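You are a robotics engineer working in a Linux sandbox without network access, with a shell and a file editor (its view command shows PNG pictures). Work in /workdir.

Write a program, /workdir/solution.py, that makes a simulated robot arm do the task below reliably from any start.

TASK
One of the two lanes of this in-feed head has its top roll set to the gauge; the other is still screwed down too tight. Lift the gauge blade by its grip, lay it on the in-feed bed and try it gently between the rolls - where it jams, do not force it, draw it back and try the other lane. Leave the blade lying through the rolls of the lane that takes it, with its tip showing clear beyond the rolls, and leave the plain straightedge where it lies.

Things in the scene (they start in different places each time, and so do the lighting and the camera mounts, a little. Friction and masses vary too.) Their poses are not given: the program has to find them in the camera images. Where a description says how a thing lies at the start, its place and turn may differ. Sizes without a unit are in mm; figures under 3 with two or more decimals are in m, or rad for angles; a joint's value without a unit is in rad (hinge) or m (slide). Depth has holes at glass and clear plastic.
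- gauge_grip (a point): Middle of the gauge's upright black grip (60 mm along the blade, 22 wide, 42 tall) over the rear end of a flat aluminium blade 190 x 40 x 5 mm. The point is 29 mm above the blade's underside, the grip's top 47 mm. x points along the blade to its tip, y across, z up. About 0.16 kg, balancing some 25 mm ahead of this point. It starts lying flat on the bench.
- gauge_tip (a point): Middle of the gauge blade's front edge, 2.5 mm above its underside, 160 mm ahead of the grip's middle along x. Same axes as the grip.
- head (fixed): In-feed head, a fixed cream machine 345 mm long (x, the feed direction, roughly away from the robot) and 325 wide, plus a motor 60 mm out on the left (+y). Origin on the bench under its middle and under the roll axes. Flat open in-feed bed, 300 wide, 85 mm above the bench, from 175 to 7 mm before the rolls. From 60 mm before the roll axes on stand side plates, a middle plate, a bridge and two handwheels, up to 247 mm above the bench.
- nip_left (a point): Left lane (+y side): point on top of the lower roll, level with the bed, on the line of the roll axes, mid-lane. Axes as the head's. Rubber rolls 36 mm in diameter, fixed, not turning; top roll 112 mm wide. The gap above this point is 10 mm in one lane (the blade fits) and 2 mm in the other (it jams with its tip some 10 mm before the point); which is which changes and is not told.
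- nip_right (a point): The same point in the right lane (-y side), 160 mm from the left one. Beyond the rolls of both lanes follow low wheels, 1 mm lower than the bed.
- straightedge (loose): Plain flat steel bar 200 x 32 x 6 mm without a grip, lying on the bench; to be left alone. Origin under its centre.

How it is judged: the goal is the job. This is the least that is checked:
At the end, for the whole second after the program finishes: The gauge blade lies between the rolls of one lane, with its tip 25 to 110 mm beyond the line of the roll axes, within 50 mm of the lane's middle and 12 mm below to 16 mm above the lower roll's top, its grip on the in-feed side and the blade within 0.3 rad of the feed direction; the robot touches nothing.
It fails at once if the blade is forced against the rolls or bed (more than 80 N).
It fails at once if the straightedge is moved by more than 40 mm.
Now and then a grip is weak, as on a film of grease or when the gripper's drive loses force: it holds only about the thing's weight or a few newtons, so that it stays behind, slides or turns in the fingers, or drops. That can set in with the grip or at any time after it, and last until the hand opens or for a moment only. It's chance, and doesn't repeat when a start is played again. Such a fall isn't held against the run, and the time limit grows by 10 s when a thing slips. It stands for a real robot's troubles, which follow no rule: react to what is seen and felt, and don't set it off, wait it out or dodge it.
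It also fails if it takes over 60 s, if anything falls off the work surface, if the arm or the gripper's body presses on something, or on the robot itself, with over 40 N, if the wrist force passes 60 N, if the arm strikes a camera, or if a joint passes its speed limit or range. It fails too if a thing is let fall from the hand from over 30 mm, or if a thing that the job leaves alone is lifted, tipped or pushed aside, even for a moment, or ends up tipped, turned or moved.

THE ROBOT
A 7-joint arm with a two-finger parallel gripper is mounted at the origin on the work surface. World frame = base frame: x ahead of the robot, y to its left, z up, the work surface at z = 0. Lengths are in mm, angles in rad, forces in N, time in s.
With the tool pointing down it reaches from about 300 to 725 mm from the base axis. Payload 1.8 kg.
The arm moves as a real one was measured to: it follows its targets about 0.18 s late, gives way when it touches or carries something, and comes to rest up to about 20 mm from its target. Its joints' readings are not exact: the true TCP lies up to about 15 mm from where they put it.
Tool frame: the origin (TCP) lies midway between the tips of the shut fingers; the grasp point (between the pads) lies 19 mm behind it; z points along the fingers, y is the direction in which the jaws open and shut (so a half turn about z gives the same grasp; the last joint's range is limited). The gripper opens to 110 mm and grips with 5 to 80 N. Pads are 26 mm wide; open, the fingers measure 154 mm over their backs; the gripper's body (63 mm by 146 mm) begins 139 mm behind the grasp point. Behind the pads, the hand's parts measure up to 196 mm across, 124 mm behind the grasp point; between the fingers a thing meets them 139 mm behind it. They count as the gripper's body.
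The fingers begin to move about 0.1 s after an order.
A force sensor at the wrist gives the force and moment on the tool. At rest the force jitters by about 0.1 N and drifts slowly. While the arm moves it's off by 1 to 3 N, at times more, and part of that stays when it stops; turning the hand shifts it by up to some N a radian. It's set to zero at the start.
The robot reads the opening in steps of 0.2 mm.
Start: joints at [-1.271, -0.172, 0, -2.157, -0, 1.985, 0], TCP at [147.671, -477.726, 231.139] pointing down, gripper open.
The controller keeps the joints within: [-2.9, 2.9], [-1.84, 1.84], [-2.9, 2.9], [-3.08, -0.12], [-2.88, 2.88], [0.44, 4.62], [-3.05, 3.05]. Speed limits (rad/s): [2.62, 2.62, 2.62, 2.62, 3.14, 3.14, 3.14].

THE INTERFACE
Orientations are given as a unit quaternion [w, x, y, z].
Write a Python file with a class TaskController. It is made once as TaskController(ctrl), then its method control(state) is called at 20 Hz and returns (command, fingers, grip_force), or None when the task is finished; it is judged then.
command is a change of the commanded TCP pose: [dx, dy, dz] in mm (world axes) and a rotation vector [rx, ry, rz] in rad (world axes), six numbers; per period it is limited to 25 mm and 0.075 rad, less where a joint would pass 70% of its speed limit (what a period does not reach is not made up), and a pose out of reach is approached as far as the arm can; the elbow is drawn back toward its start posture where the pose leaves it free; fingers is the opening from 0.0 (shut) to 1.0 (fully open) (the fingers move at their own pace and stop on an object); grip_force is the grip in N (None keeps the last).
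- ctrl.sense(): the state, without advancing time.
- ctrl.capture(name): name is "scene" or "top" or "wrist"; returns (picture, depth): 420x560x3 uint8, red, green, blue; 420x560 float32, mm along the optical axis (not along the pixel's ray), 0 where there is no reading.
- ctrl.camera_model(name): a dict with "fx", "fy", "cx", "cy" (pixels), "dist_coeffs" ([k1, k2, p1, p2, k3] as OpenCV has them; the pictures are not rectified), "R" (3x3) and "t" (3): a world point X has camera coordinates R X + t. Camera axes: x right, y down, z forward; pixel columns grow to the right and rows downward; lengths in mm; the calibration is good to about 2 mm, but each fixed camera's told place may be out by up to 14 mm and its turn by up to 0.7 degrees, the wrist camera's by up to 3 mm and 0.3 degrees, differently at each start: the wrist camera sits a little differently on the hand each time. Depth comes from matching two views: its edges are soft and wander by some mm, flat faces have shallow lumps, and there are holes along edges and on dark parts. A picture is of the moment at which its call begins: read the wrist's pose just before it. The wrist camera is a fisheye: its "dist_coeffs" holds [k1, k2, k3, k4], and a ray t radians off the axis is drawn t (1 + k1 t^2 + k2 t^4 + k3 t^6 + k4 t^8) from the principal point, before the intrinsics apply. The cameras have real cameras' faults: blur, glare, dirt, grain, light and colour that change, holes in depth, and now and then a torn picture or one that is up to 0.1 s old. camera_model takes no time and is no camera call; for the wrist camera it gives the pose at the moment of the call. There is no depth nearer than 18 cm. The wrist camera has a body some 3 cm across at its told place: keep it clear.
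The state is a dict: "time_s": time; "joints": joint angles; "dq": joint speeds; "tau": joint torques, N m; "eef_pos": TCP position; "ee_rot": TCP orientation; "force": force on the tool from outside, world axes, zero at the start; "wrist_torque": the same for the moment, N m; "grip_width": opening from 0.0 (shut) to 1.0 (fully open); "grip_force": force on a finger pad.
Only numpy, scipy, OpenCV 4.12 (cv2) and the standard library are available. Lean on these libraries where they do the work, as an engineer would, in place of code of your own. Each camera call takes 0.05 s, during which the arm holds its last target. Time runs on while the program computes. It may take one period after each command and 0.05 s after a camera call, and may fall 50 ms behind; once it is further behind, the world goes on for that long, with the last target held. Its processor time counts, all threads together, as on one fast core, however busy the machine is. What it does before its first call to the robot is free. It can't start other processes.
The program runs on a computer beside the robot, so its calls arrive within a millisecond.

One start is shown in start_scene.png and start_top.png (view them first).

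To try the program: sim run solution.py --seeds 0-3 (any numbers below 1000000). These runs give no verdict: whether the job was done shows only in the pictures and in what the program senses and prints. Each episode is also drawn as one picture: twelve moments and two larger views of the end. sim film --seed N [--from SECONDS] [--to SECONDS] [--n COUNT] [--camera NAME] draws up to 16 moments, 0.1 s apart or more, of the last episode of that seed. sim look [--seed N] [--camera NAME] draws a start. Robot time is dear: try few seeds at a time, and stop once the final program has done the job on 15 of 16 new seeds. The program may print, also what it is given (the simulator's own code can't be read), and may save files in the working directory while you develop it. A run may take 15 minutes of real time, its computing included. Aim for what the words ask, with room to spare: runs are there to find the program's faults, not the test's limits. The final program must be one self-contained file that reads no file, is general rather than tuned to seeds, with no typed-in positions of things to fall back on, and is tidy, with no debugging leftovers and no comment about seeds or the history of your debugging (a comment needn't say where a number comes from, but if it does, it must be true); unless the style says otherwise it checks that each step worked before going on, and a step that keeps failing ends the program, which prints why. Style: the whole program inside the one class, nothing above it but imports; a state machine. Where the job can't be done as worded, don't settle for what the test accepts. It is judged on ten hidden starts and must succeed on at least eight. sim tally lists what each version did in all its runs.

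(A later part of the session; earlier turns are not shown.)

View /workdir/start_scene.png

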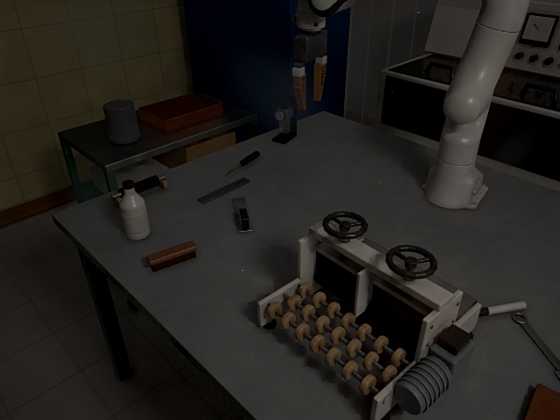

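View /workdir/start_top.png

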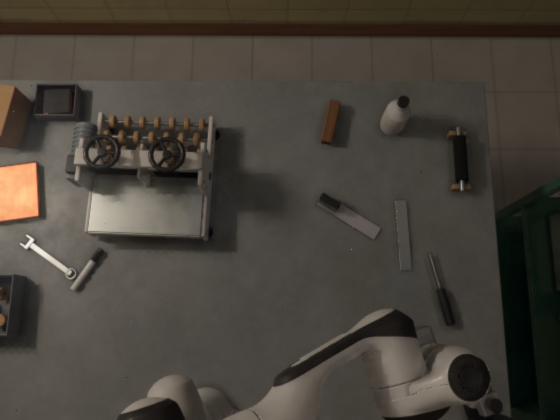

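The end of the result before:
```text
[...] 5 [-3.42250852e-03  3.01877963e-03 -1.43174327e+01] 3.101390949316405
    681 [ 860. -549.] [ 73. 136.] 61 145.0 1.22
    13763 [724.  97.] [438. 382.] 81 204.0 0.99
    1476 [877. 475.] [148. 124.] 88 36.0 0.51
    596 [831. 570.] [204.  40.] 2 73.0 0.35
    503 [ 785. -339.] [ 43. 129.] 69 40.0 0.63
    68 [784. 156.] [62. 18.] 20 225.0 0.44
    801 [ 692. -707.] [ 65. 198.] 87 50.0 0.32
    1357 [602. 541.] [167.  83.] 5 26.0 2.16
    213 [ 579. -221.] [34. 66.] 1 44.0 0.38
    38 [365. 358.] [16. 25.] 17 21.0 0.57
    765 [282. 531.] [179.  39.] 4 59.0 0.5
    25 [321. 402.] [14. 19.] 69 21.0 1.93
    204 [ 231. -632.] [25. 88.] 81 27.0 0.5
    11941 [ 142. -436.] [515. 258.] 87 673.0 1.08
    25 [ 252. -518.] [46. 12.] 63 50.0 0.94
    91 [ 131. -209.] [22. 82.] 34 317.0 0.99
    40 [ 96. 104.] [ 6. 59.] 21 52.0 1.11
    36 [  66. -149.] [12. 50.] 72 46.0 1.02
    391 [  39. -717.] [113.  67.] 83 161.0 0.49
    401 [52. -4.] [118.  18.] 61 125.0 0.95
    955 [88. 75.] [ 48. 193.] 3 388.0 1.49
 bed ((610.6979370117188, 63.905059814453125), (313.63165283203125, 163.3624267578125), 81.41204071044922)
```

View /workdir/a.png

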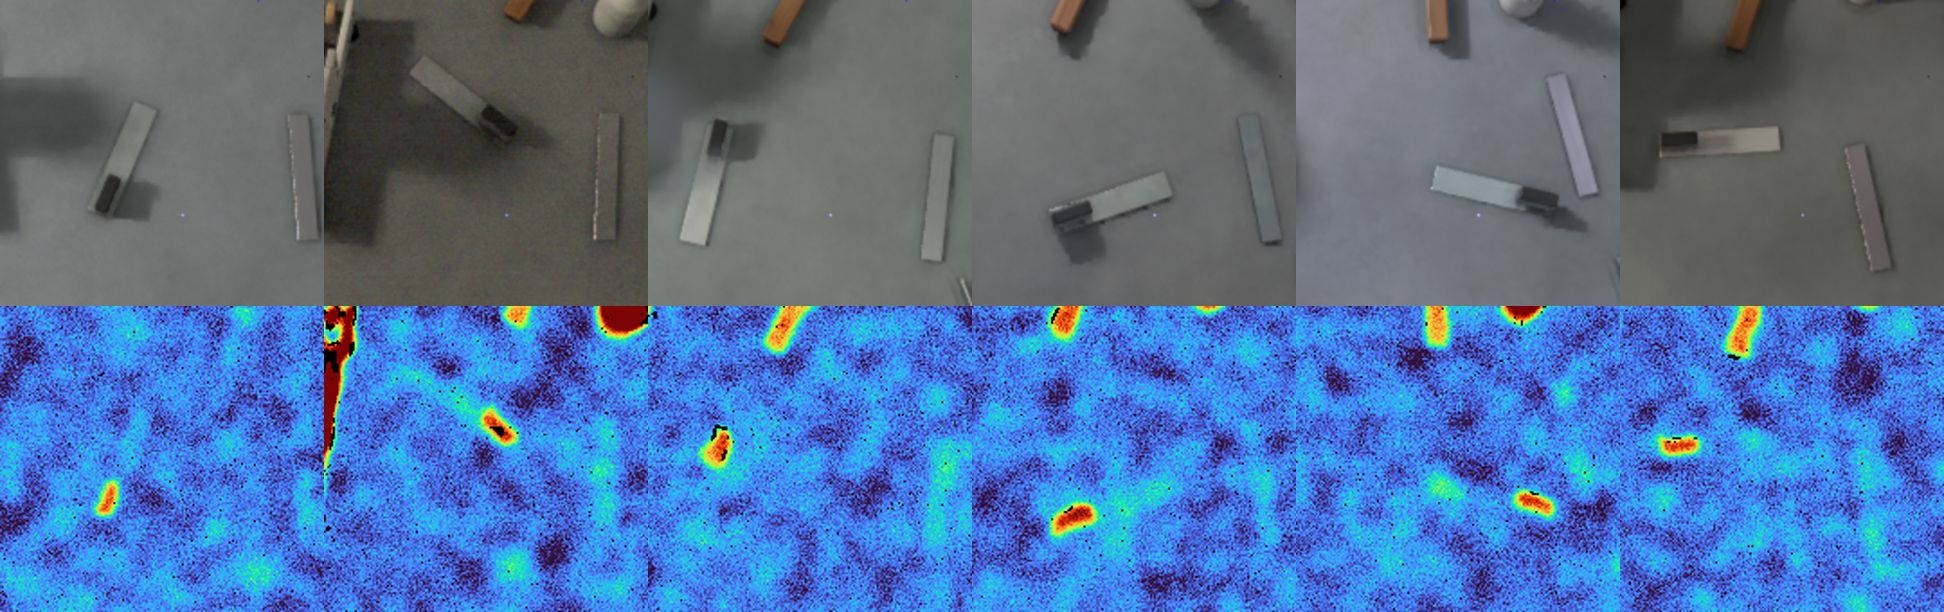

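```bash
cd /workdir; cat > ex.py <<'E'
import numpy as np, pickle, os, cv2
from scipy import ndimage as ndi
from scipy.spatial.transform import Rotation as Rot
class TaskController:
    def __init__(s, ctrl):
        s.c=ctrl; s.st=ctrl.sense(); s.p=s.st['eef_pos'].copy(); s.R=s.rot(); s.log=[]; s.shots=[]; s.g=s.run(); s.f=1.0
        s.cp=s.p.copy(); s.cR=s.R
        s.yaw=-1.271
    def rot(s): return Rot.from_quat(s.st['ee_rot'],scalar_first=True)
    def control(s, st):
        s.st=st
        try: next(s.g)
        except StopIteration:
            pickle.dump((s.log,s.shots),open('data/e%d.pkl'%len([f for f in os.listdir('data') if f[0]=='e']),'wb')); return None
        s.log.append((st,s.p.copy(),s.yaw))
        R=Rot.from_euler('z',s.yaw)*Rot.from_euler('x',np.pi)
        cmd=np.r_[s.p-s.cp,(R*s.cR.inv()).as_rotvec()]; s.cp=s.p.copy(); s.cR=R
        return cmd,s.f,40
    def shot(s,n):
        st=s.c.sense();m=s.c.camera_model(n);p,z=s.c.capture(n);s.shots.append((n,st,m,p,z));return m,p,z
    def move(s,p,yaw,w=20):
        p0,y0=s.p.copy(),s.yaw;p=np.array(p,float)
        n=int(max(np.linalg.norm(p-p0)/300,abs(yaw-y0)/0.9,0.4)*20*1.2)
        for i in range(1,n+1):
            a=(1-np.cos(np.pi*i/n))/2; s.p=p0+a*(p-p0); s.yaw=y0+a*(yaw-y0); yield
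        for i in range(w): yield
        print(np.round(s.st['eef_pos']-p,1),np.round((s.rot()*s.cR.inv()).as_rotvec(),3),np.round(s.st['joints'],2),np.round(s.st['force'],1))
    def run(s):
        m,p,z=s.shot('top')
        v,u=np.mgrid[:420,:560]
        W=(np.dstack([(u-m['cx'])/m['fx']*z,(v-m['cy'])/m['fy']*z,z])-m['t'])@m['R']
        Q=W[(z>0)][::27];sel=abs(Q[:,2])<40
        for tol in (20,10,6,6):
            A=np.c_[Q[:,:2],np.ones(len(Q))]
            c=np.linalg.lstsq(A[sel],Q[sel,2],rcond=None)[0];sel=abs(A@c-Q[:,2])<tol
        H=W[...,2]-W[...,:2]@c[:2]-c[2]
        lab,n=ndi.label(ndi.binary_closing((H>15)&(z>0)))
        for i in range(1,n+1):
            k=(lab==i)&(z>0)
            if 100<k.sum()<400 and 35<np.percentile(H[k],90)<55 and 350<W[k][:,0].mean()<700 and -550<W[k][:,1].mean()<0: g=W[k][:,:2].mean(0)
        k=(abs(H-85)<8)&(z>0);k=ndi.binary_opening(ndi.binary_closing(k),np.ones((5,5)));lab,n=ndi.label(k);k=(lab==np.argmax(np.bincount(lab[lab>0])))&(z>0)
        b=W[k][:,:2].mean(0)
        yield from s.move([*g,220],-0.5); s.shot('wrist')
        yield from s.move([*g,110],-0.5); s.shot('wrist')
        s.f=0.5
        yield from s.move([*g,70],-0.5); s.shot('wrist'); s.shot('scene')
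        yield from s.move([*g,280],-0.5)
        s.f=1
        yield from s.move([b[0]-90,b[1],280],0); s.shot('wrist')
        yield from s.move([b[0]-90,b[1],190],0); s.shot('wrist')
        s.f=0.2
        yield from s.move([b[0]-90,b[1]-80,130],0); s.shot('wrist'); s.shot('scene')
E
sim run ex.py --seeds 1-3
cat > v3.py <<'E'
import pickle,numpy as np,cv2
def cloud(m,z):
    v,u=np.mgrid[:420,:560]
    K=np.array([[m['fx'],0,m['cx']],[0,m['fy'],m['cy']],[0,0,1]])
    r=cv2.fisheye.undistortPoints(np.dstack([u,v]).reshape(-1,1,2).astype('f8'),K,m['dist_coeffs']).reshape(420,560,2)
    P=np.dstack([r*z[...,None],z])
    return (P-m['t'])@m['R']
for k in range(3):
    log,sh=pickle.load(open(f'data/e{k}.pkl','rb'))
    r=[]
    for n,st,m,p,z in sh:
        if n!='wrist':continue
        W=cloud(m,z)
        h=cv2.applyColorMap(np.clip((W[...,2]+20)*(3 if len(r)<3 else 1),0,255).astype('uint8'),cv2.COLORMAP_TURBO);h[z==0]=0
        r.append(np.vstack([p[...,::-1],h]))
    cv2.imwrite(f'w{k}.png',np.vstack([np.hstack(r[:3]),np.hstack(r[3:])]))
E
python3 v3.py; ls pics run
```

View /workdir/w0.png

View /workdir/w2.png

```text
seed 1: ran (14.4 s)
  peaks (forces smoothed over 0.04 s; joint_speed as a share of its limit): {'wrist_N': 3.08, 'joint_speed': 0.34}
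  printed:
    [-5.6  5.2 -2.4] [ 0.004 -0.001 -0.018] [-0.77 -0.15  0.22 -2.16  0.04  2.02 -0.05] [0.2 0.4 0. ]
    [-0.   3.4 -5.9] [ 0.016 -0.    -0.003] [-0.68  0.01  0.14 -2.29  0.02  2.29 -0.05] [ 0.2  0.5 -0.2]
    [-1.9  3.8 -2.8] [0.017 0.003 0.   ] [-0.62  0.07  0.08 -2.32  0.01  2.38 -0.05] [0.3 0.2 0.2]
    [-0.  -0.3 -3.1] [-0.004 -0.01   0.001] [-0.59 -0.16  0.05 -2.03  0.01  1.88 -0.05] [0.4 0.2 0.1]
    [-8.2 -1.5 -3.7] [0.009 0.005 0.015] [ 0.02 -0.36  0.27 -2.22  0.11  1.86  0.22] [ 0.2  0.5 -0.1]
    [-3.7  0.9 -6.1] [0.011 0.018 0.015] [ 0.15 -0.26  0.17 -2.37  0.07  2.09  0.26] [ 0.3  0.5 -0. ]
    [-3.6  0.3 -3.5] [ 0.009  0.014 -0.018] [ 0.13 -0.25  0.03 -2.52  0.02  2.26  0.15] [0.3 0.3 0.3]
seed 2: ran (15.05 s)
  peaks (forces smoothed over 0.04 s; joint_speed as a share of its limit): {'wrist_N': 3.21, 'joint_speed': 0.44}
  printed:
    [-1.8 -2.5 -5.1] [-0.017 -0.002 -0.016] [-0.66  0.48  0.18 -1.34 -0.1   1.83  0.04] [-0.  -0.2  0.1]
    [ 0.6 -3.4 -5.2] [-0.009  0.008 -0.014] [-0.6   0.56  0.09 -1.49 -0.07  2.05  0.03] [0.2 0.  0.3]
    [-2.9 -1.5 -5.3] [-0.006  0.015 -0.014] [-0.57  0.6   0.05 -1.53 -0.05  2.12  0.02] [-0.2  0.1  0.1]
    [-2.6 -2.3 -4.3] [-0.014  0.002 -0.017] [-0.55  0.49  0.03 -1.16 -0.03  1.66  0.  ] [-0.   0.1 -0. ]
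    [-1.2  1.6 -0.8] [0.012 0.015 0.017] [-0.06 -0.43  0.18 -2.27  0.09  1.83  0.06] [ 0.2  0.1 -0.1]
    [-4.   1.1 -5.8] [0.013 0.016 0.015] [ 0.03 -0.38  0.12 -2.48  0.07  2.09  0.09] [0.2 0.2 0.2]
    [-3.9  0.5 -3.6] [ 0.011  0.012 -0.02 ] [-0.02 -0.31 -0.02 -2.58  0.    2.26 -0.02] [0.  0.1 0.2]
seed 3: ran (14.35 s)
  peaks (forces smoothed over 0.04 s; joint_speed as a share of its limit): {'wrist_N': 3.09, 'joint_speed': 0.33}
  printed:
    [-3.2  5.6 -3.3] [ 0.006 -0.006 -0.02 ] [-0.8  -0.05  0.21 -2.05  0.02  2.01 -0.07] [-0.2 -0.1 -0.3]
    [ 0.4  2.7 -5.8] [ 0.013  0.    -0.008] [-0.71  0.1   0.13 -2.18 -0.    2.27 -0.07] [-0.   0.  -0.4]
    [-1.5  3.7 -3.3] [ 0.015  0.004 -0.008] [-0.66  0.15  0.08 -2.21 -0.    2.36 -0.07] [-0.1  0.1 -0. ]
    [-1.  -1.  -3.5] [-0.009 -0.005 -0.009] [-0.63 -0.07  0.05 -1.92 -0.    1.87 -0.07] [-0.3 -0.1 -0.3]
    [ 1.3  1.6 -0.1] [ 0.011 -0.002  0.016] [-0.01 -0.58  0.22 -2.39  0.14  1.82  0.12] [-0.1 -0.2 -0.1]
    [-4.3  0.1 -4.7] [0.01  0.015 0.014] [ 0.11 -0.52  0.14 -2.59  0.09  2.06  0.17] [-0.3  0.2 -0.3]
    [-4.3 -0.  -2.6] [ 0.011  0.012 -0.022] [ 0.06 -0.48 -0.01 -2.72  0.01  2.23  0.07] [-0.1 -0.  -0.4]
seed 1 drawn, picture: /workdir/pics/film_9_1.png
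seed 2 drawn, picture: /workdir/pics/film_9_2.png
seed 3 drawn, picture: /workdir/pics/film_9_3.png
3 run
pics:
film_9_1.png
film_9_2.png
film_9_3.png
ls: cannot access 'run': No such file or directory
```

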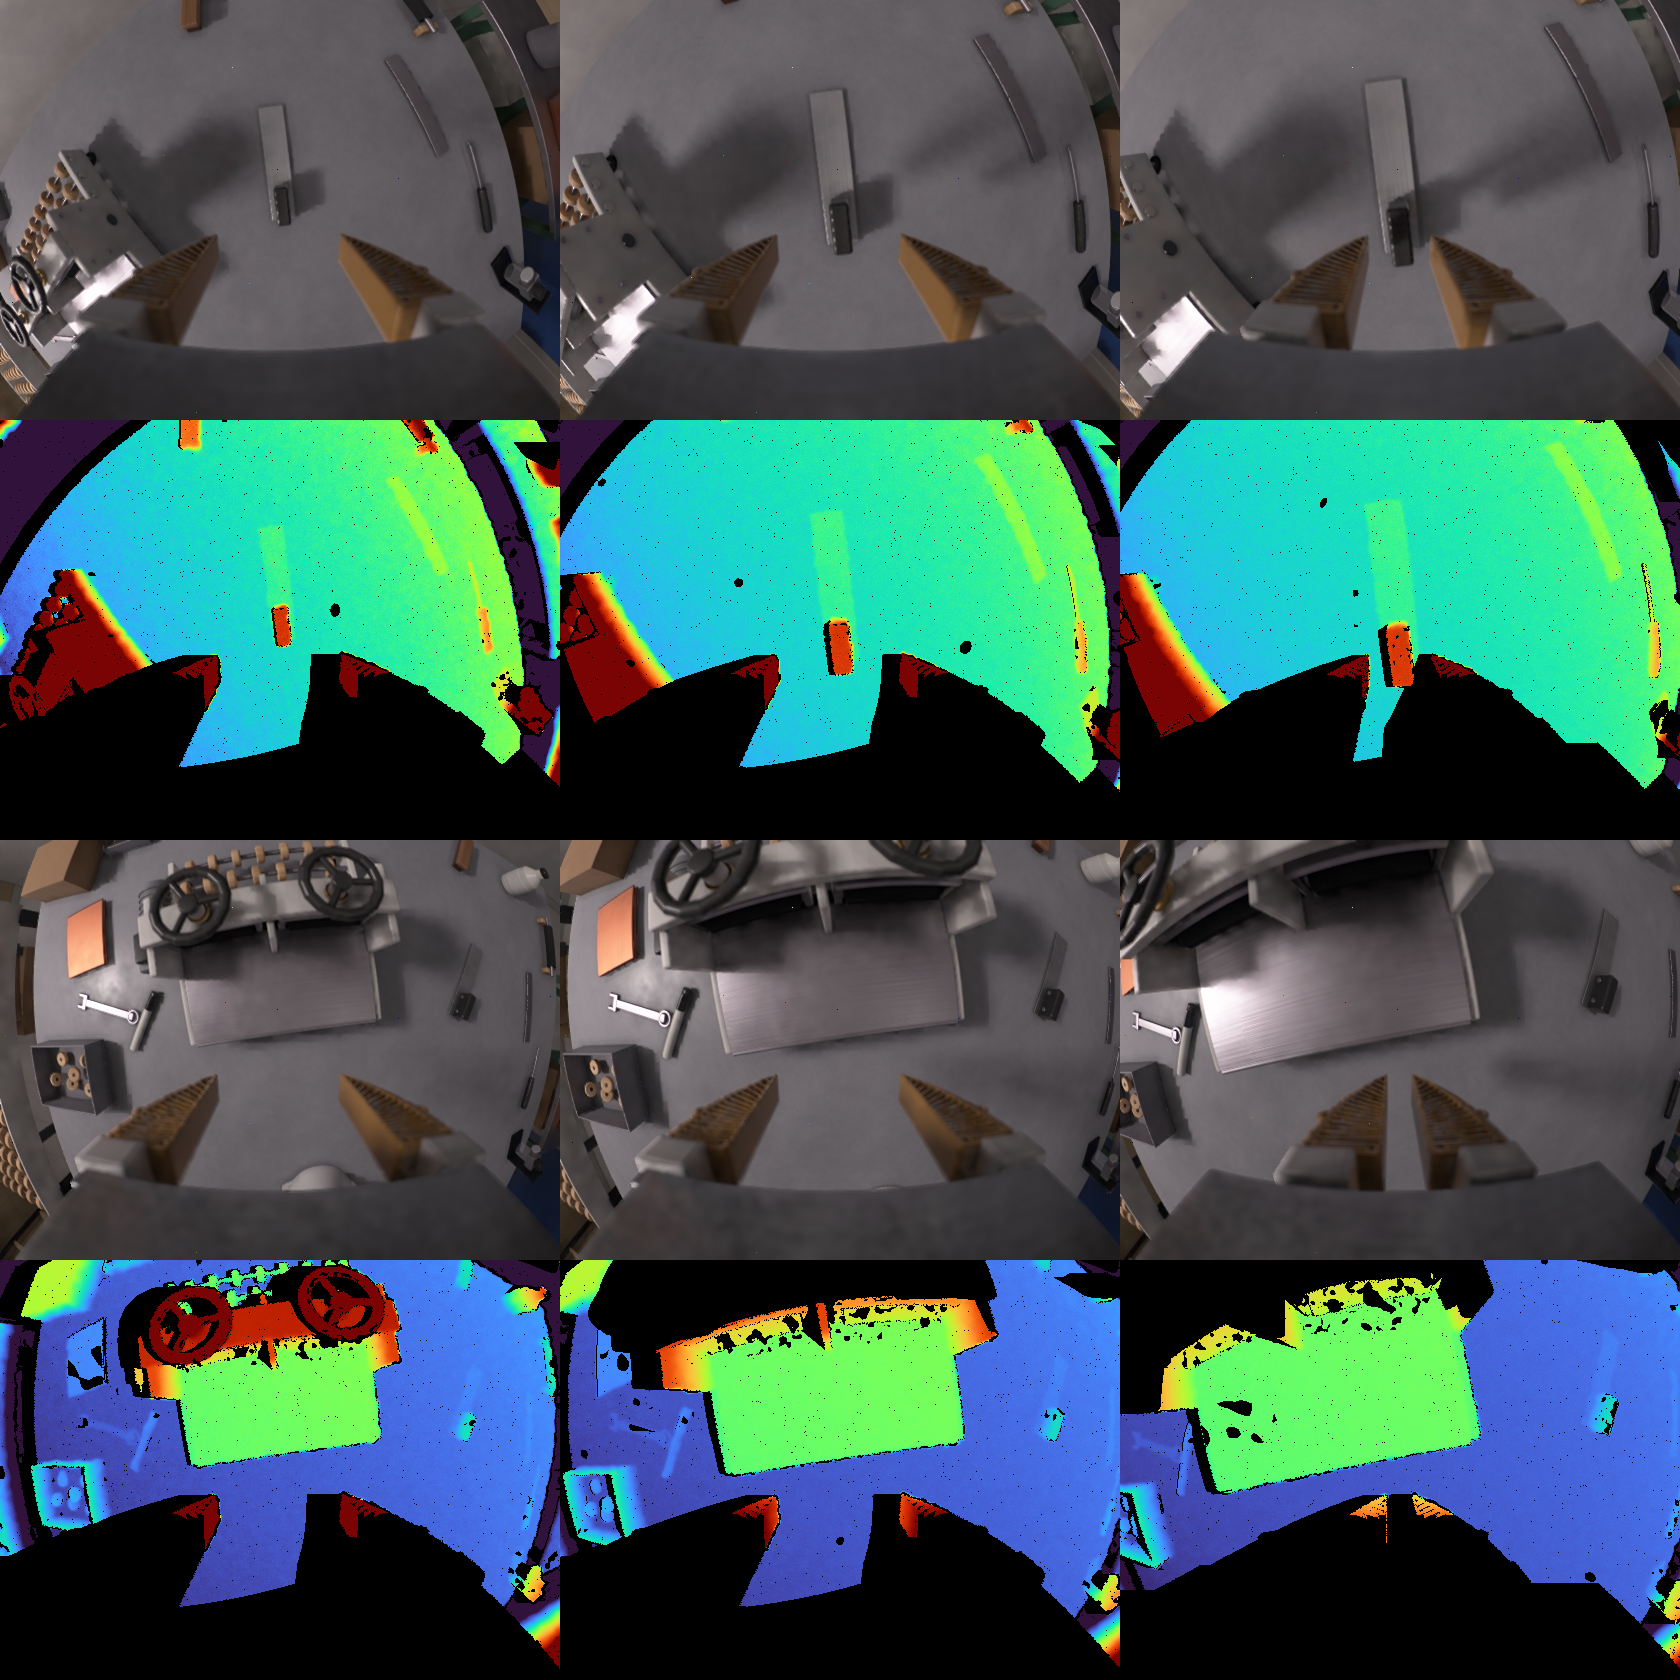

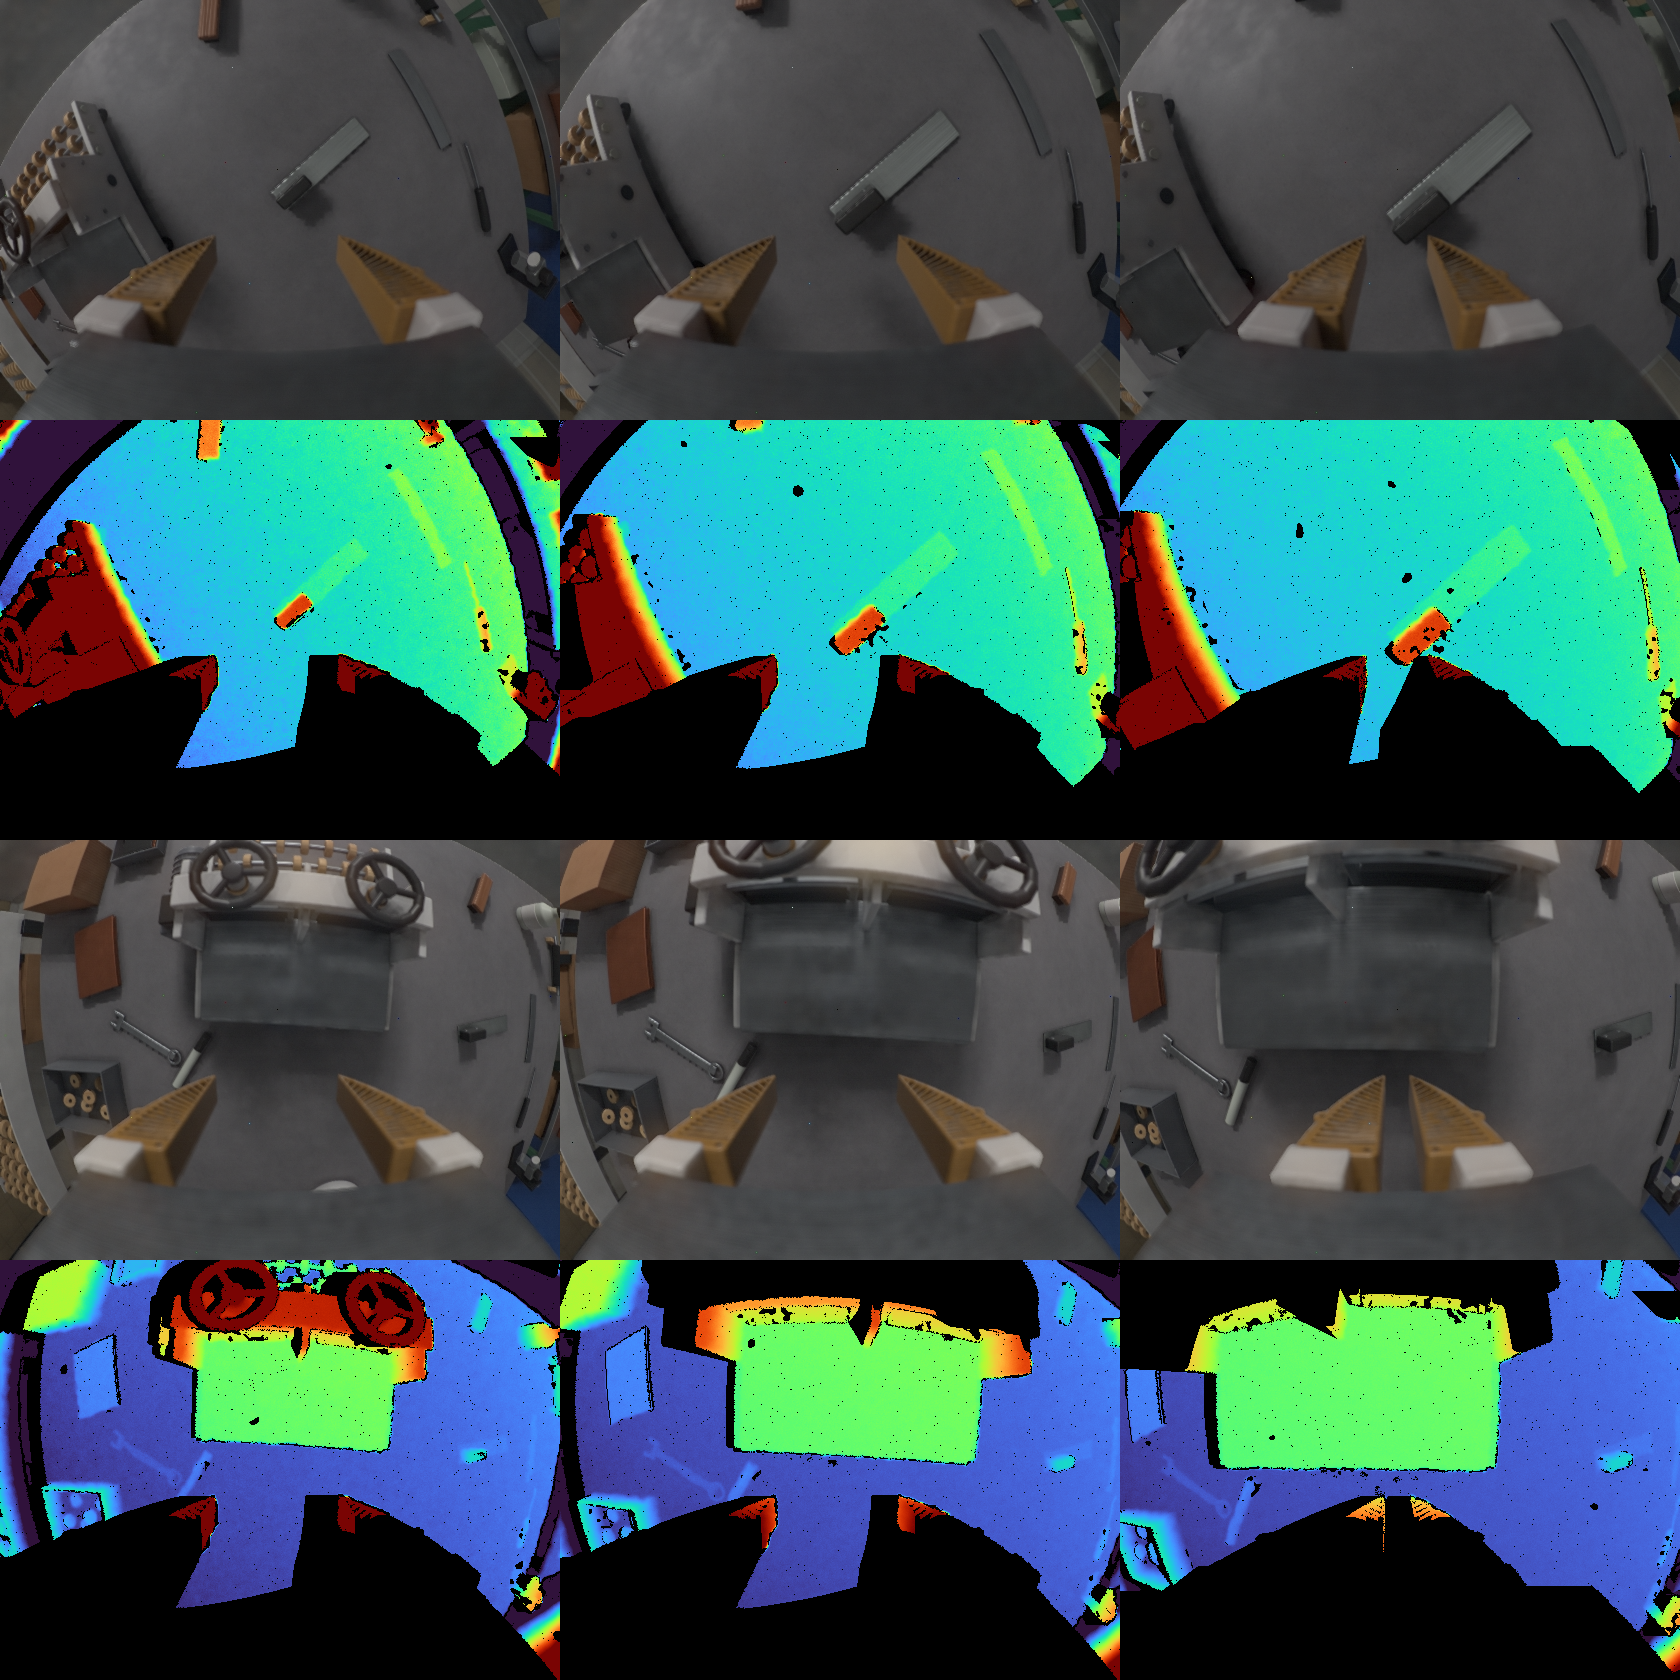

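```bash
cd /workdir; cat > v4.py <<'E'
import pickle,numpy as np,cv2
from scipy import ndimage as ndi
from scipy.spatial.transform import Rotation as Rot
from v3 import cloud
np.set_printoptions(precision=3,suppress=True,linewidth=200)
ims=[]
for k in range(3):
    log,sh=pickle.load(open(f'data/e{k}.pkl','rb'))
    j=0
    for n,st,m,p,z in sh:
        if n!='wrist':continue
        W=cloud(m,z); e=st['eef_pos']
        Q=W[(z>0)&(np.hypot(*(W[...,:2]-e[:2]).transpose(2,0,1))<300)];sel=abs(Q[:,2])<35
        A=np.c_[Q[:,:2]-e[:2],np.ones(len(Q))]
        for tol in (10,5,3,2,2):
            c=np.linalg.lstsq(A[sel],Q[sel,2],rcond=None)[0];sel=abs(A@c-Q[:,2])<tol
        H=W[...,2]-(W[...,:2]-e[:2])@c[:2]-c[2]
        Rt=Rot.from_quat(st['ee_rot'],scalar_first=True).as_matrix()
        T=(W-e)@Rt
        f=(z>0)&(abs(T[...,0])<20)&(abs(T[...,1])<80)&(T[...,2]<10)&(T[...,2]>-30)&(H>58)
        L=T[f&(T[...,1]<0)];Rr=T[f&(T[...,1]>0)]
        print(k,j,e,c,np.std((A@c-Q[:,2])[sel]).round(2),'fing',np.percentile(L,[2,50,98],axis=0).T.ravel().round(1),np.percentile(Rr,[2,50,98],axis=0).T.ravel().round(1))
        nrm=np.r_[-c[:2],1];nrm/=np.linalg.norm(nrm)
        Rl=Rot.align_vectors([[0,0,1]],[nrm])[0].as_matrix()
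        Wl=(W-np.r_[e[:2],c[2]])@Rl.T+np.r_[e[:2],0]
        if j<3:
            s=(z>0)&(abs(H-47)<5)&(np.hypot(*(W[...,:2]-e[:2]).transpose(2,0,1))<60)&(abs(T[...,2])>5)
            print('    grip',np.median(H[s]),np.round(np.hstack(cv2.minAreaRect(W[s][:,:2].astype('f4'))),1))
        else:
            s=(abs(H-85)<4)&(z>0);s=ndi.binary_opening(ndi.binary_closing(s),np.ones((5,5)));lab,n=ndi.label(s);s=(lab==np.argmax(np.bincount(lab[lab>0])))&(z>0)
            r=cv2.minAreaRect(Wl[s][:,:2].astype('f4'))
            B=W[s];cb=np.linalg.lstsq(np.c_[B[:,:2]-e[:2],np.ones(len(B))],B[:,2],rcond=None)[0]
            print('    bed',np.median(H[s]),np.round(np.hstack(r),1),cb)
            if j==3:
                a=np.radians((r[2]+45)%90-45);Rz=Rot.from_euler('z',a).as_matrix()
                P=(Wl[z>0]-np.r_[r[0],0])@Rz; P[:,0]-=np.percentile(((Wl[s]-np.r_[r[0],0])@Rz)[:,0],0.3)+175
                P=P[(abs(P[:,0]+40)<200)&(abs(P[:,1])<240)&(P[:,2]<280)&(P[:,2]>-15)]
                P=P[np.argsort(P[:,2])]
                im=np.zeros((400,480),'u1');im[(160-P[:,0]).astype(int),(240-P[:,1]).astype(int)]=np.clip(P[:,2]+5,1,255)
                im=cv2.dilate(im,np.ones((2,2)));h=cv2.applyColorMap(im,cv2.COLORMAP_TURBO);h[160]=255;h[220]=128;h[:,240]=255
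                sd=np.zeros((300,480,3),'u1');q=P[abs(abs(P[:,1])-80)<30];sd[(280-q[:,2]).astype(int),(q[:,0]+240).astype(int)]=255
                q=P[abs(P[:,1])<10];sd[(280-q[:,2]).astype(int),(q[:,0]+240).astype(int)]=(0,0,255);sd[:,240]=90;sd[:,180]=90
                ims.append(np.vstack([h,sd]))
        j+=1
cv2.imwrite('a.png',np.hstack(ims))
log,_=pickle.load(open('data/e0.pkl','rb'))
for st,p,y in log[50:140:2]: print(round(st['time_s'],2),p.round(1),(st['eef_pos']-p).round(1),st['force'].round(1),st['wrist_torque'].round(2))
E
python3 v4.py
```

View /workdir/a.png

View /workdir/pics/film_9_2.png

```text
0 0 [ 451.859 -293.789  216.689] [ 0.    -0.027  6.878] 0.86 fing [-13.1   9.4  13.4 -68.2 -56.2 -54.4 -29.6 -20.7   2.1] [-11.1   5.7  13.   53.4  54.7  68.5 -29.5 -18.5  -4. ]
    grip 46.59813001847501 [ 455.8 -303.    20.5   59.2   66. ]
0 1 [ 455.547 -296.746  104.179] [ 0.003 -0.025  6.561] 0.77 fing [-13.1   9.6  13.4 -69.  -56.5 -54.6 -29.7 -20.4   0.5] [-10.4   5.8  13.7  53.5  54.8  70.  -29.5 -18.4  -4.2]
    grip 46.63414798686615 [ 457.3 -299.2   20.5   56.9   67.9]
0 2 [ 453.587 -295.689   66.662] [ 0.003 -0.024  6.444] 0.75 fing [-10.9  11.8  13.8 -40.3 -32.  -27.7 -29.7 -19.7  -5.6] [  8.9  12.3  13.8  26.2  33.4  46.3 -29.4 -19.9  -4.4]
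    grip 46.497485482331015 [ 459.7 -283.4   50.    64.6   69. ]
0 3 [369.059 101.424 279.914] [ 0.018 -0.018  6.514] 0.92 fing [-13.2   8.9  13.6 -68.2 -56.4 -54.9 -29.6 -20.1   3.9] [-11.    6.   13.1  53.4  54.8  73.2 -29.4 -18.2  -2.2]
    bed 84.70892320440961 [476.3  99.6 162.3 307.8   9.2] [ 0.019 -0.018 91.155]
0 4 [363.442  99.895 185.332] [ 0.019 -0.015  6.058] 0.83 fing [-14.2   9.   13.4 -68.3 -56.3 -54.7 -29.7 -21.3   3.3] [-10.5   5.8  13.1  53.5  55.1  70.6 -29.5 -18.   -3.2]
    bed 84.7641583857758 [477.1 104.5 165.2 306.7   9.8] [ 0.02  -0.015 90.711]
0 5 [363.468  19.774 127.441] [ 0.015 -0.015  5.622] 0.78 fing [ 11.2  12.6  14.  -24.9 -18.2 -12.1 -29.7 -22.6  -5.4] [  5.4  12.2  13.7  10.   16.4  35.  -29.1 -20.7   2.7]
    bed 84.90206804462125 [475.1 108.9 170.  310.8   9.8] [ 0.017 -0.015 90.313]
1 0 [ 604.989 -355.042  214.886] [ 0.001 -0.036  3.762] 0.86 fing [-14.    7.7  11.1 -69.4 -56.3 -54.8 -29.7 -19.5   3.1] [-13.6   4.5  10.2  53.9  55.7  71.2 -29.3 -17.1  -1.3]
    grip 46.60536759666669 [ 598.4 -372.8   58.1   20.4   56.8]
1 1 [ 607.296 -355.924  104.756] [ 0.001 -0.034  4.303] 0.77 fing [-17.    6.6  11.1 -69.4 -56.3 -54.9 -29.3 -18.7   1.2] [-13.7   4.4  10.3  54.3  55.5  74.3 -29.6 -16.9  -2.4]
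    grip 46.67866831376317 [ 599.6 -368.5   57.6   21.2   58.9]
1 2 [ 603.849 -354.015   64.662] [ 0.002 -0.034  4.519] 0.74 fing [-13.3   9.6  11.1 -43.  -32.6 -27.6 -29.8 -20.2  -1.7] [  2.    9.4  10.6  27.   34.   52.6 -29.6 -18.5  -1.6]
    grip 46.71246280932488 [ 600.8 -350.5   94.9   44.7   89.4]
1 3 [414.728  66.579 279.227] [ 0.018 -0.024  1.837] 0.92 fing [-15.5   7.7  11.3 -69.3 -56.  -54.5 -29.3 -19.9   4.6] [-13.    4.9  10.2  54.4  55.2  71.7 -29.4 -17.9  -2. ]
    bed 85.36406627731782 [511.4  46.9 312.5 164.9  85.7] [ 0.019 -0.024 87.117]
1 4 [411.97   66.104 184.166] [ 0.019 -0.021  2.144] 0.84 fing [-15.3   7.   11.  -69.  -56.4 -55.3 -29.4 -18.8   4.2] [-13.5   4.   10.   54.5  55.5  71.6 -29.5 -17.5  -2.2]
    bed 85.3346049480889 [509.9  51.8 313.5 164.5  86.1] [ 0.02  -0.022 87.307]
1 5 [412.069 -14.525 126.353] [ 0.016 -0.022  2.165] 0.77 fing [  7.1   9.9  11.4 -25.9 -17.7 -11.  -29.7 -21.9  -0.9] [  0.7   9.7  10.9  10.9  17.5  33.8 -29.5 -19.1  -0.4]
    bed 85.32108979390136 [510.4  55.5 312.9 170.3  86.1] [ 0.017 -0.021 87.394]
2 0 [ 436.126 -257.237  217.596] [ 0.001 -0.027  3.924] 0.87 fing [-15.2   7.1  11.9 -70.5 -58.8 -57.1 -29.6 -18.7   4.6] [-12.    5.3  11.8  51.5  52.8  66.6 -29.6 -18.5  -3.9]
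    grip 46.62062354662992 [ 448.2 -289.4   19.4   50.6   14.3]
2 1 [ 441.675 -259.048  104.078] [ 0.003 -0.025  4.102] 0.77 fing [-13.2   6.6  11.9 -70.8 -58.5 -57.2 -29.7 -19.    3.3] [-11.1   5.   11.8  51.3  52.3  69.2 -29.6 -19.3  -4.6]
    grip 46.592282698188605 [ 450.1 -288.3   21.5   58.7   14.9]
2 2 [ 439.794 -258.656   67.156] [ 0.004 -0.023  4.158] 0.75 fing [-11.9  10.4  12.2 -44.3 -34.8 -30.5 -29.3 -21.3   2.8] [  2.   10.4  11.5  24.3  31.5  53.9 -29.7 -18.9   2.7]
    grip 46.68920381384664 [ 450.  -268.9   89.2   54.    73.4]
2 3 [423.561 146.827 276.335] [ 0.021 -0.018  3.56 ] 0.92 fing [-16.1   7.   11.9 -70.5 -59.  -57.7 -29.8 -18.9   2.1] [-12.1   4.9  11.7  51.   52.6  68.9 -29.5 -19.2  -0.8]
    bed 85.2073501290009 [546.2 118.1 312.8 164.4  88. ] [ 0.022 -0.018 88.548]
2 4 [428.045 149.209 183.933] [ 0.021 -0.015  3.694] 0.83 fing [-15.9   7.3  11.9 -70.5 -58.6 -57.1 -29.3 -19.4  -0.3] [-12.1   5.   12.   51.2  52.5  71.  -29.5 -19.1  -1.8]
    bed 85.20687769100975 [545.6 121.3 311.6 166.7  88.2] [ 0.022 -0.015 88.718]
2 5 [428.089  68.673 126.525] [ 0.018 -0.015  3.644] 0.78 fing [  1.9  10.5  11.7 -28.  -19.9 -13.3 -29.4 -21.3  -4.8] [ -0.1  10.5  11.9   8.8  15.3  39.2 -29.5 -21.1   3.3]
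    bed 85.15889457107306 [544.5 124.3 315.7 171.4  88.3] [ 0.019 -0.016 88.675]
2.6 [ 455.1 -299.4  192.5] [-3.2  5.6 24.2] [-0.3 -0.1 -0.3] [ 0.01  0.03 -0.01]
2.7 [ 455.1 -299.4  155.4] [-3.1  5.7 59.9] [-0.4  0.4  0.7] [ 0.03  0.07 -0.02]
2.8 [ 455.1 -299.4  122.9] [-0.7  4.  82.2] [ 0.2 -0.4  2.5] [ 0.02 -0.01 -0.  ]
2.9 [ 455.1 -299.4  110. ] [ 1.9  1.6 68.8] [-0.9  0.1  0.4] [-0.03 -0.03 -0.01]
3.0 [ 455.1 -299.4  110. ] [ 1.9  1.3 33. ] [-0.5 -0.2 -1.8] [-0.05 -0.01 -0.  ]
3.1 [ 455.1 -299.4  110. ] [-0.4  3.3  3. ] [-2.1 -0.1 -3.8] [-0.01  0.02  0.  ]
3.2 [ 455.1 -299.4  110. ] [ -1.7   4.7 -11. ] [-0.  -0.3 -2.6] [-0.05  0.    0.01]
3.3 [ 455.1 -299.4  110. ] [ -1.5   4.6 -12.2] [ 0.  -0.3 -0.7] [-0.05 -0.03 -0.  ]
3.4 [ 455.1 -299.4  110. ] [-0.6  4.  -9.7] [-0.3 -0.2 -0.5] [-0.03 -0.01 -0.  ]
3.5 [ 455.1 -299.4  110. ] [ 0.3  3.5 -7.2] [-0.3 -0.1 -0. ] [-0.03 -0.    0.  ]
3.6 [ 455.1 -299.4  110. ] [ 0.7  3.2 -6. ] [-0.4  0.1  0. ] [-0.01 -0.   -0.  ]
3.7 [ 455.1 -299.4  110. ] [ 0.7  3.  -5.7] [-0.2  0.  -0.4] [-0.03  0.01  0.  ]
3.8 [ 455.1 -299.4  110. ] [ 0.6  2.9 -5.8] [-0.2  0.1 -0.4] [-0.02  0.02 -0.01]
3.9 [ 455.1 -299.4  110. ] [ 0.5  2.7 -5.8] [-0.2  0.1 -0.1] [-0.01 -0.   -0.  ]
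4.05 [ 455.1 -299.4  105.3] [ 0.4  2.6 -1.2] [-0.4  0.1 -0.2] [-0.02  0.    0.  ]
4.15 [ 455.1 -299.4   93.5] [ 0.3  2.5 10.7] [-0.   0.  -0.3] [-0.01 -0.01 -0.  ]
4.25 [ 455.1 -299.4   80. ] [ 0.1  2.5 23.7] [-0.1  0.1  0.4] [-0.03 -0.    0.01]
4.35 [ 455.1 -299.4   71.2] [ 0.1  2.4 28.6] [-0.3 -0.6  0.7] [-0.01 -0.01 -0.  ]
4.45 [ 455.1 -299.4   70. ] [ 0.   2.8 20.2] [-0.6 -0.   0.9] [0.   0.01 0.  ]
4.55 [ 455.1 -299.4   70. ] [-0.6  3.6  8.5] [-0.3  0.8 -0.6] [-0.01  0.02  0.01]
4.65 [ 455.1 -299.4   70. ] [-1.3  4.3  0.1] [-0.2  0.2 -1. ] [-0.    0.01 -0.  ]
4.75 [ 455.1 -299.4   70. ] [-1.5  4.4 -3.1] [ 0.  -0.1 -0.8] [-0.02 -0.01 -0.  ]
4.85 [ 455.1 -299.4   70. ] [-1.4  4.2 -3.3] [-0.2  0.2 -0.6] [-0.03 -0.02 -0.  ]
4.95 [ 455.1 -299.4   70. ] [-1.3  4.1 -3.3] [-0.5  0.2  0.1] [-0.04  0.01 -0.01]
5.05 [ 455.1 -299.4   70. ] [-1.3  4.1 -3.3] [-0.2  0.  -0.2] [-0.01 -0.01 -0.01]
5.15 [ 455.1 -299.4   70. ] [-1.3  4.  -3.3] [-0.2  0.1 -0.3] [-0.03 -0.    0.01]
5.25 [ 455.1 -299.4   70. ] [-1.4  3.9 -3.3] [-0.2  0.  -0.2] [-0.01 -0.02 -0.01]
5.35 [ 455.1 -299.4   70. ] [-1.4  3.8 -3.3] [ 0.1  0.2 -0.3] [-0.02 -0.01  0.  ]
5.45 [ 455.1 -299.4   72. ] [-1.5  3.7 -5.4] [-0.1  0.1 -0. ] [-0.01 -0.01  0.01]
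5.65 [ 455.1 -299.4   87.7] [ -1.6   3.6 -21.1] [ 0.   0.1 -0.2] [-0.02 -0.01 -0.  ]
5.75 [ 455.1 -299.4  116.7] [ -1.4   3.4 -49.6] [-0.1  0.4 -0.9] [ 0.02  0.05 -0.  ]
5.85 [ 455.1 -299.4  154.5] [  0.4   2.  -81.6] [-0.5  0.  -2.5] [-0.02  0.01  0.  ]
5.95 [ 455.1 -299.4  195.5] [   1.3    0.8 -104.6] [ 0.   0.3 -2.7] [ 0.01  0.03 -0.  ]
6.05 [ 455.1 -299.4  233.3] [   2.    -0.7 -109.8] [-0.7 -1.1 -1.2] [-0.01 -0.01  0.01]
6.15 [ 455.1 -299.4  262.3] [  2.5  -2.1 -95.5] [-0.5 -1.3 -1.2] [-0.02 -0.03  0.  ]
6.25 [ 455.1 -299.4  278. ] [  1.9  -2.5 -65.5] [-0.9  1.   1.6] [ 0.01 -0.02 -0.  ]
6.35 [ 455.1 -299.4  280. ] [  0.5  -2.  -28.9] [-0.5  1.6  1.7] [0.04 0.04 0.  ]
6.45 [ 455.1 -299.4  280. ] [-0.5 -1.5 -4.3] [-0.2 -0.1  2.7] [ 0.07  0.07 -0.01]
6.55 [ 455.1 -299.4  280. ] [-0.4 -1.6  4.2] [-0.  -0.   1.4] [ 0.03 -0.    0.01]
6.65 [ 455.1 -299.4  280. ] [-0.5 -1.5  3.1] [ 0.   0.4 -0. ] [ 0.05  0.02 -0.01]
6.75 [ 455.1 -299.4  280. ] [-0.8 -1.4  0.1] [ 0.3  0.3 -0.1] [0.04 0.01 0.  ]
6.85 [ 455.1 -299.4  280. ] [-1.  -1.2 -2.3] [-0.3 -0.  -0.8] [0.03 0.03 0.  ]
6.95 [ 455.1 -299.4  280. ] [-1.1 -1.1 -3.4] [-0.2  0.1 -0.6] [0.01 0.02 0.01]
7.05 [ 455.1 -299.4  280. ] [-1.  -1.1 -3.5] [-0.1  0.   0. ] [0.03 0.02 0.  ]
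7.15 [ 455.1 -299.4  280. ] [-1.  -1.1 -3.5] [-0.1 -0.  -0.4] [ 0.04  0.03 -0.01]
```

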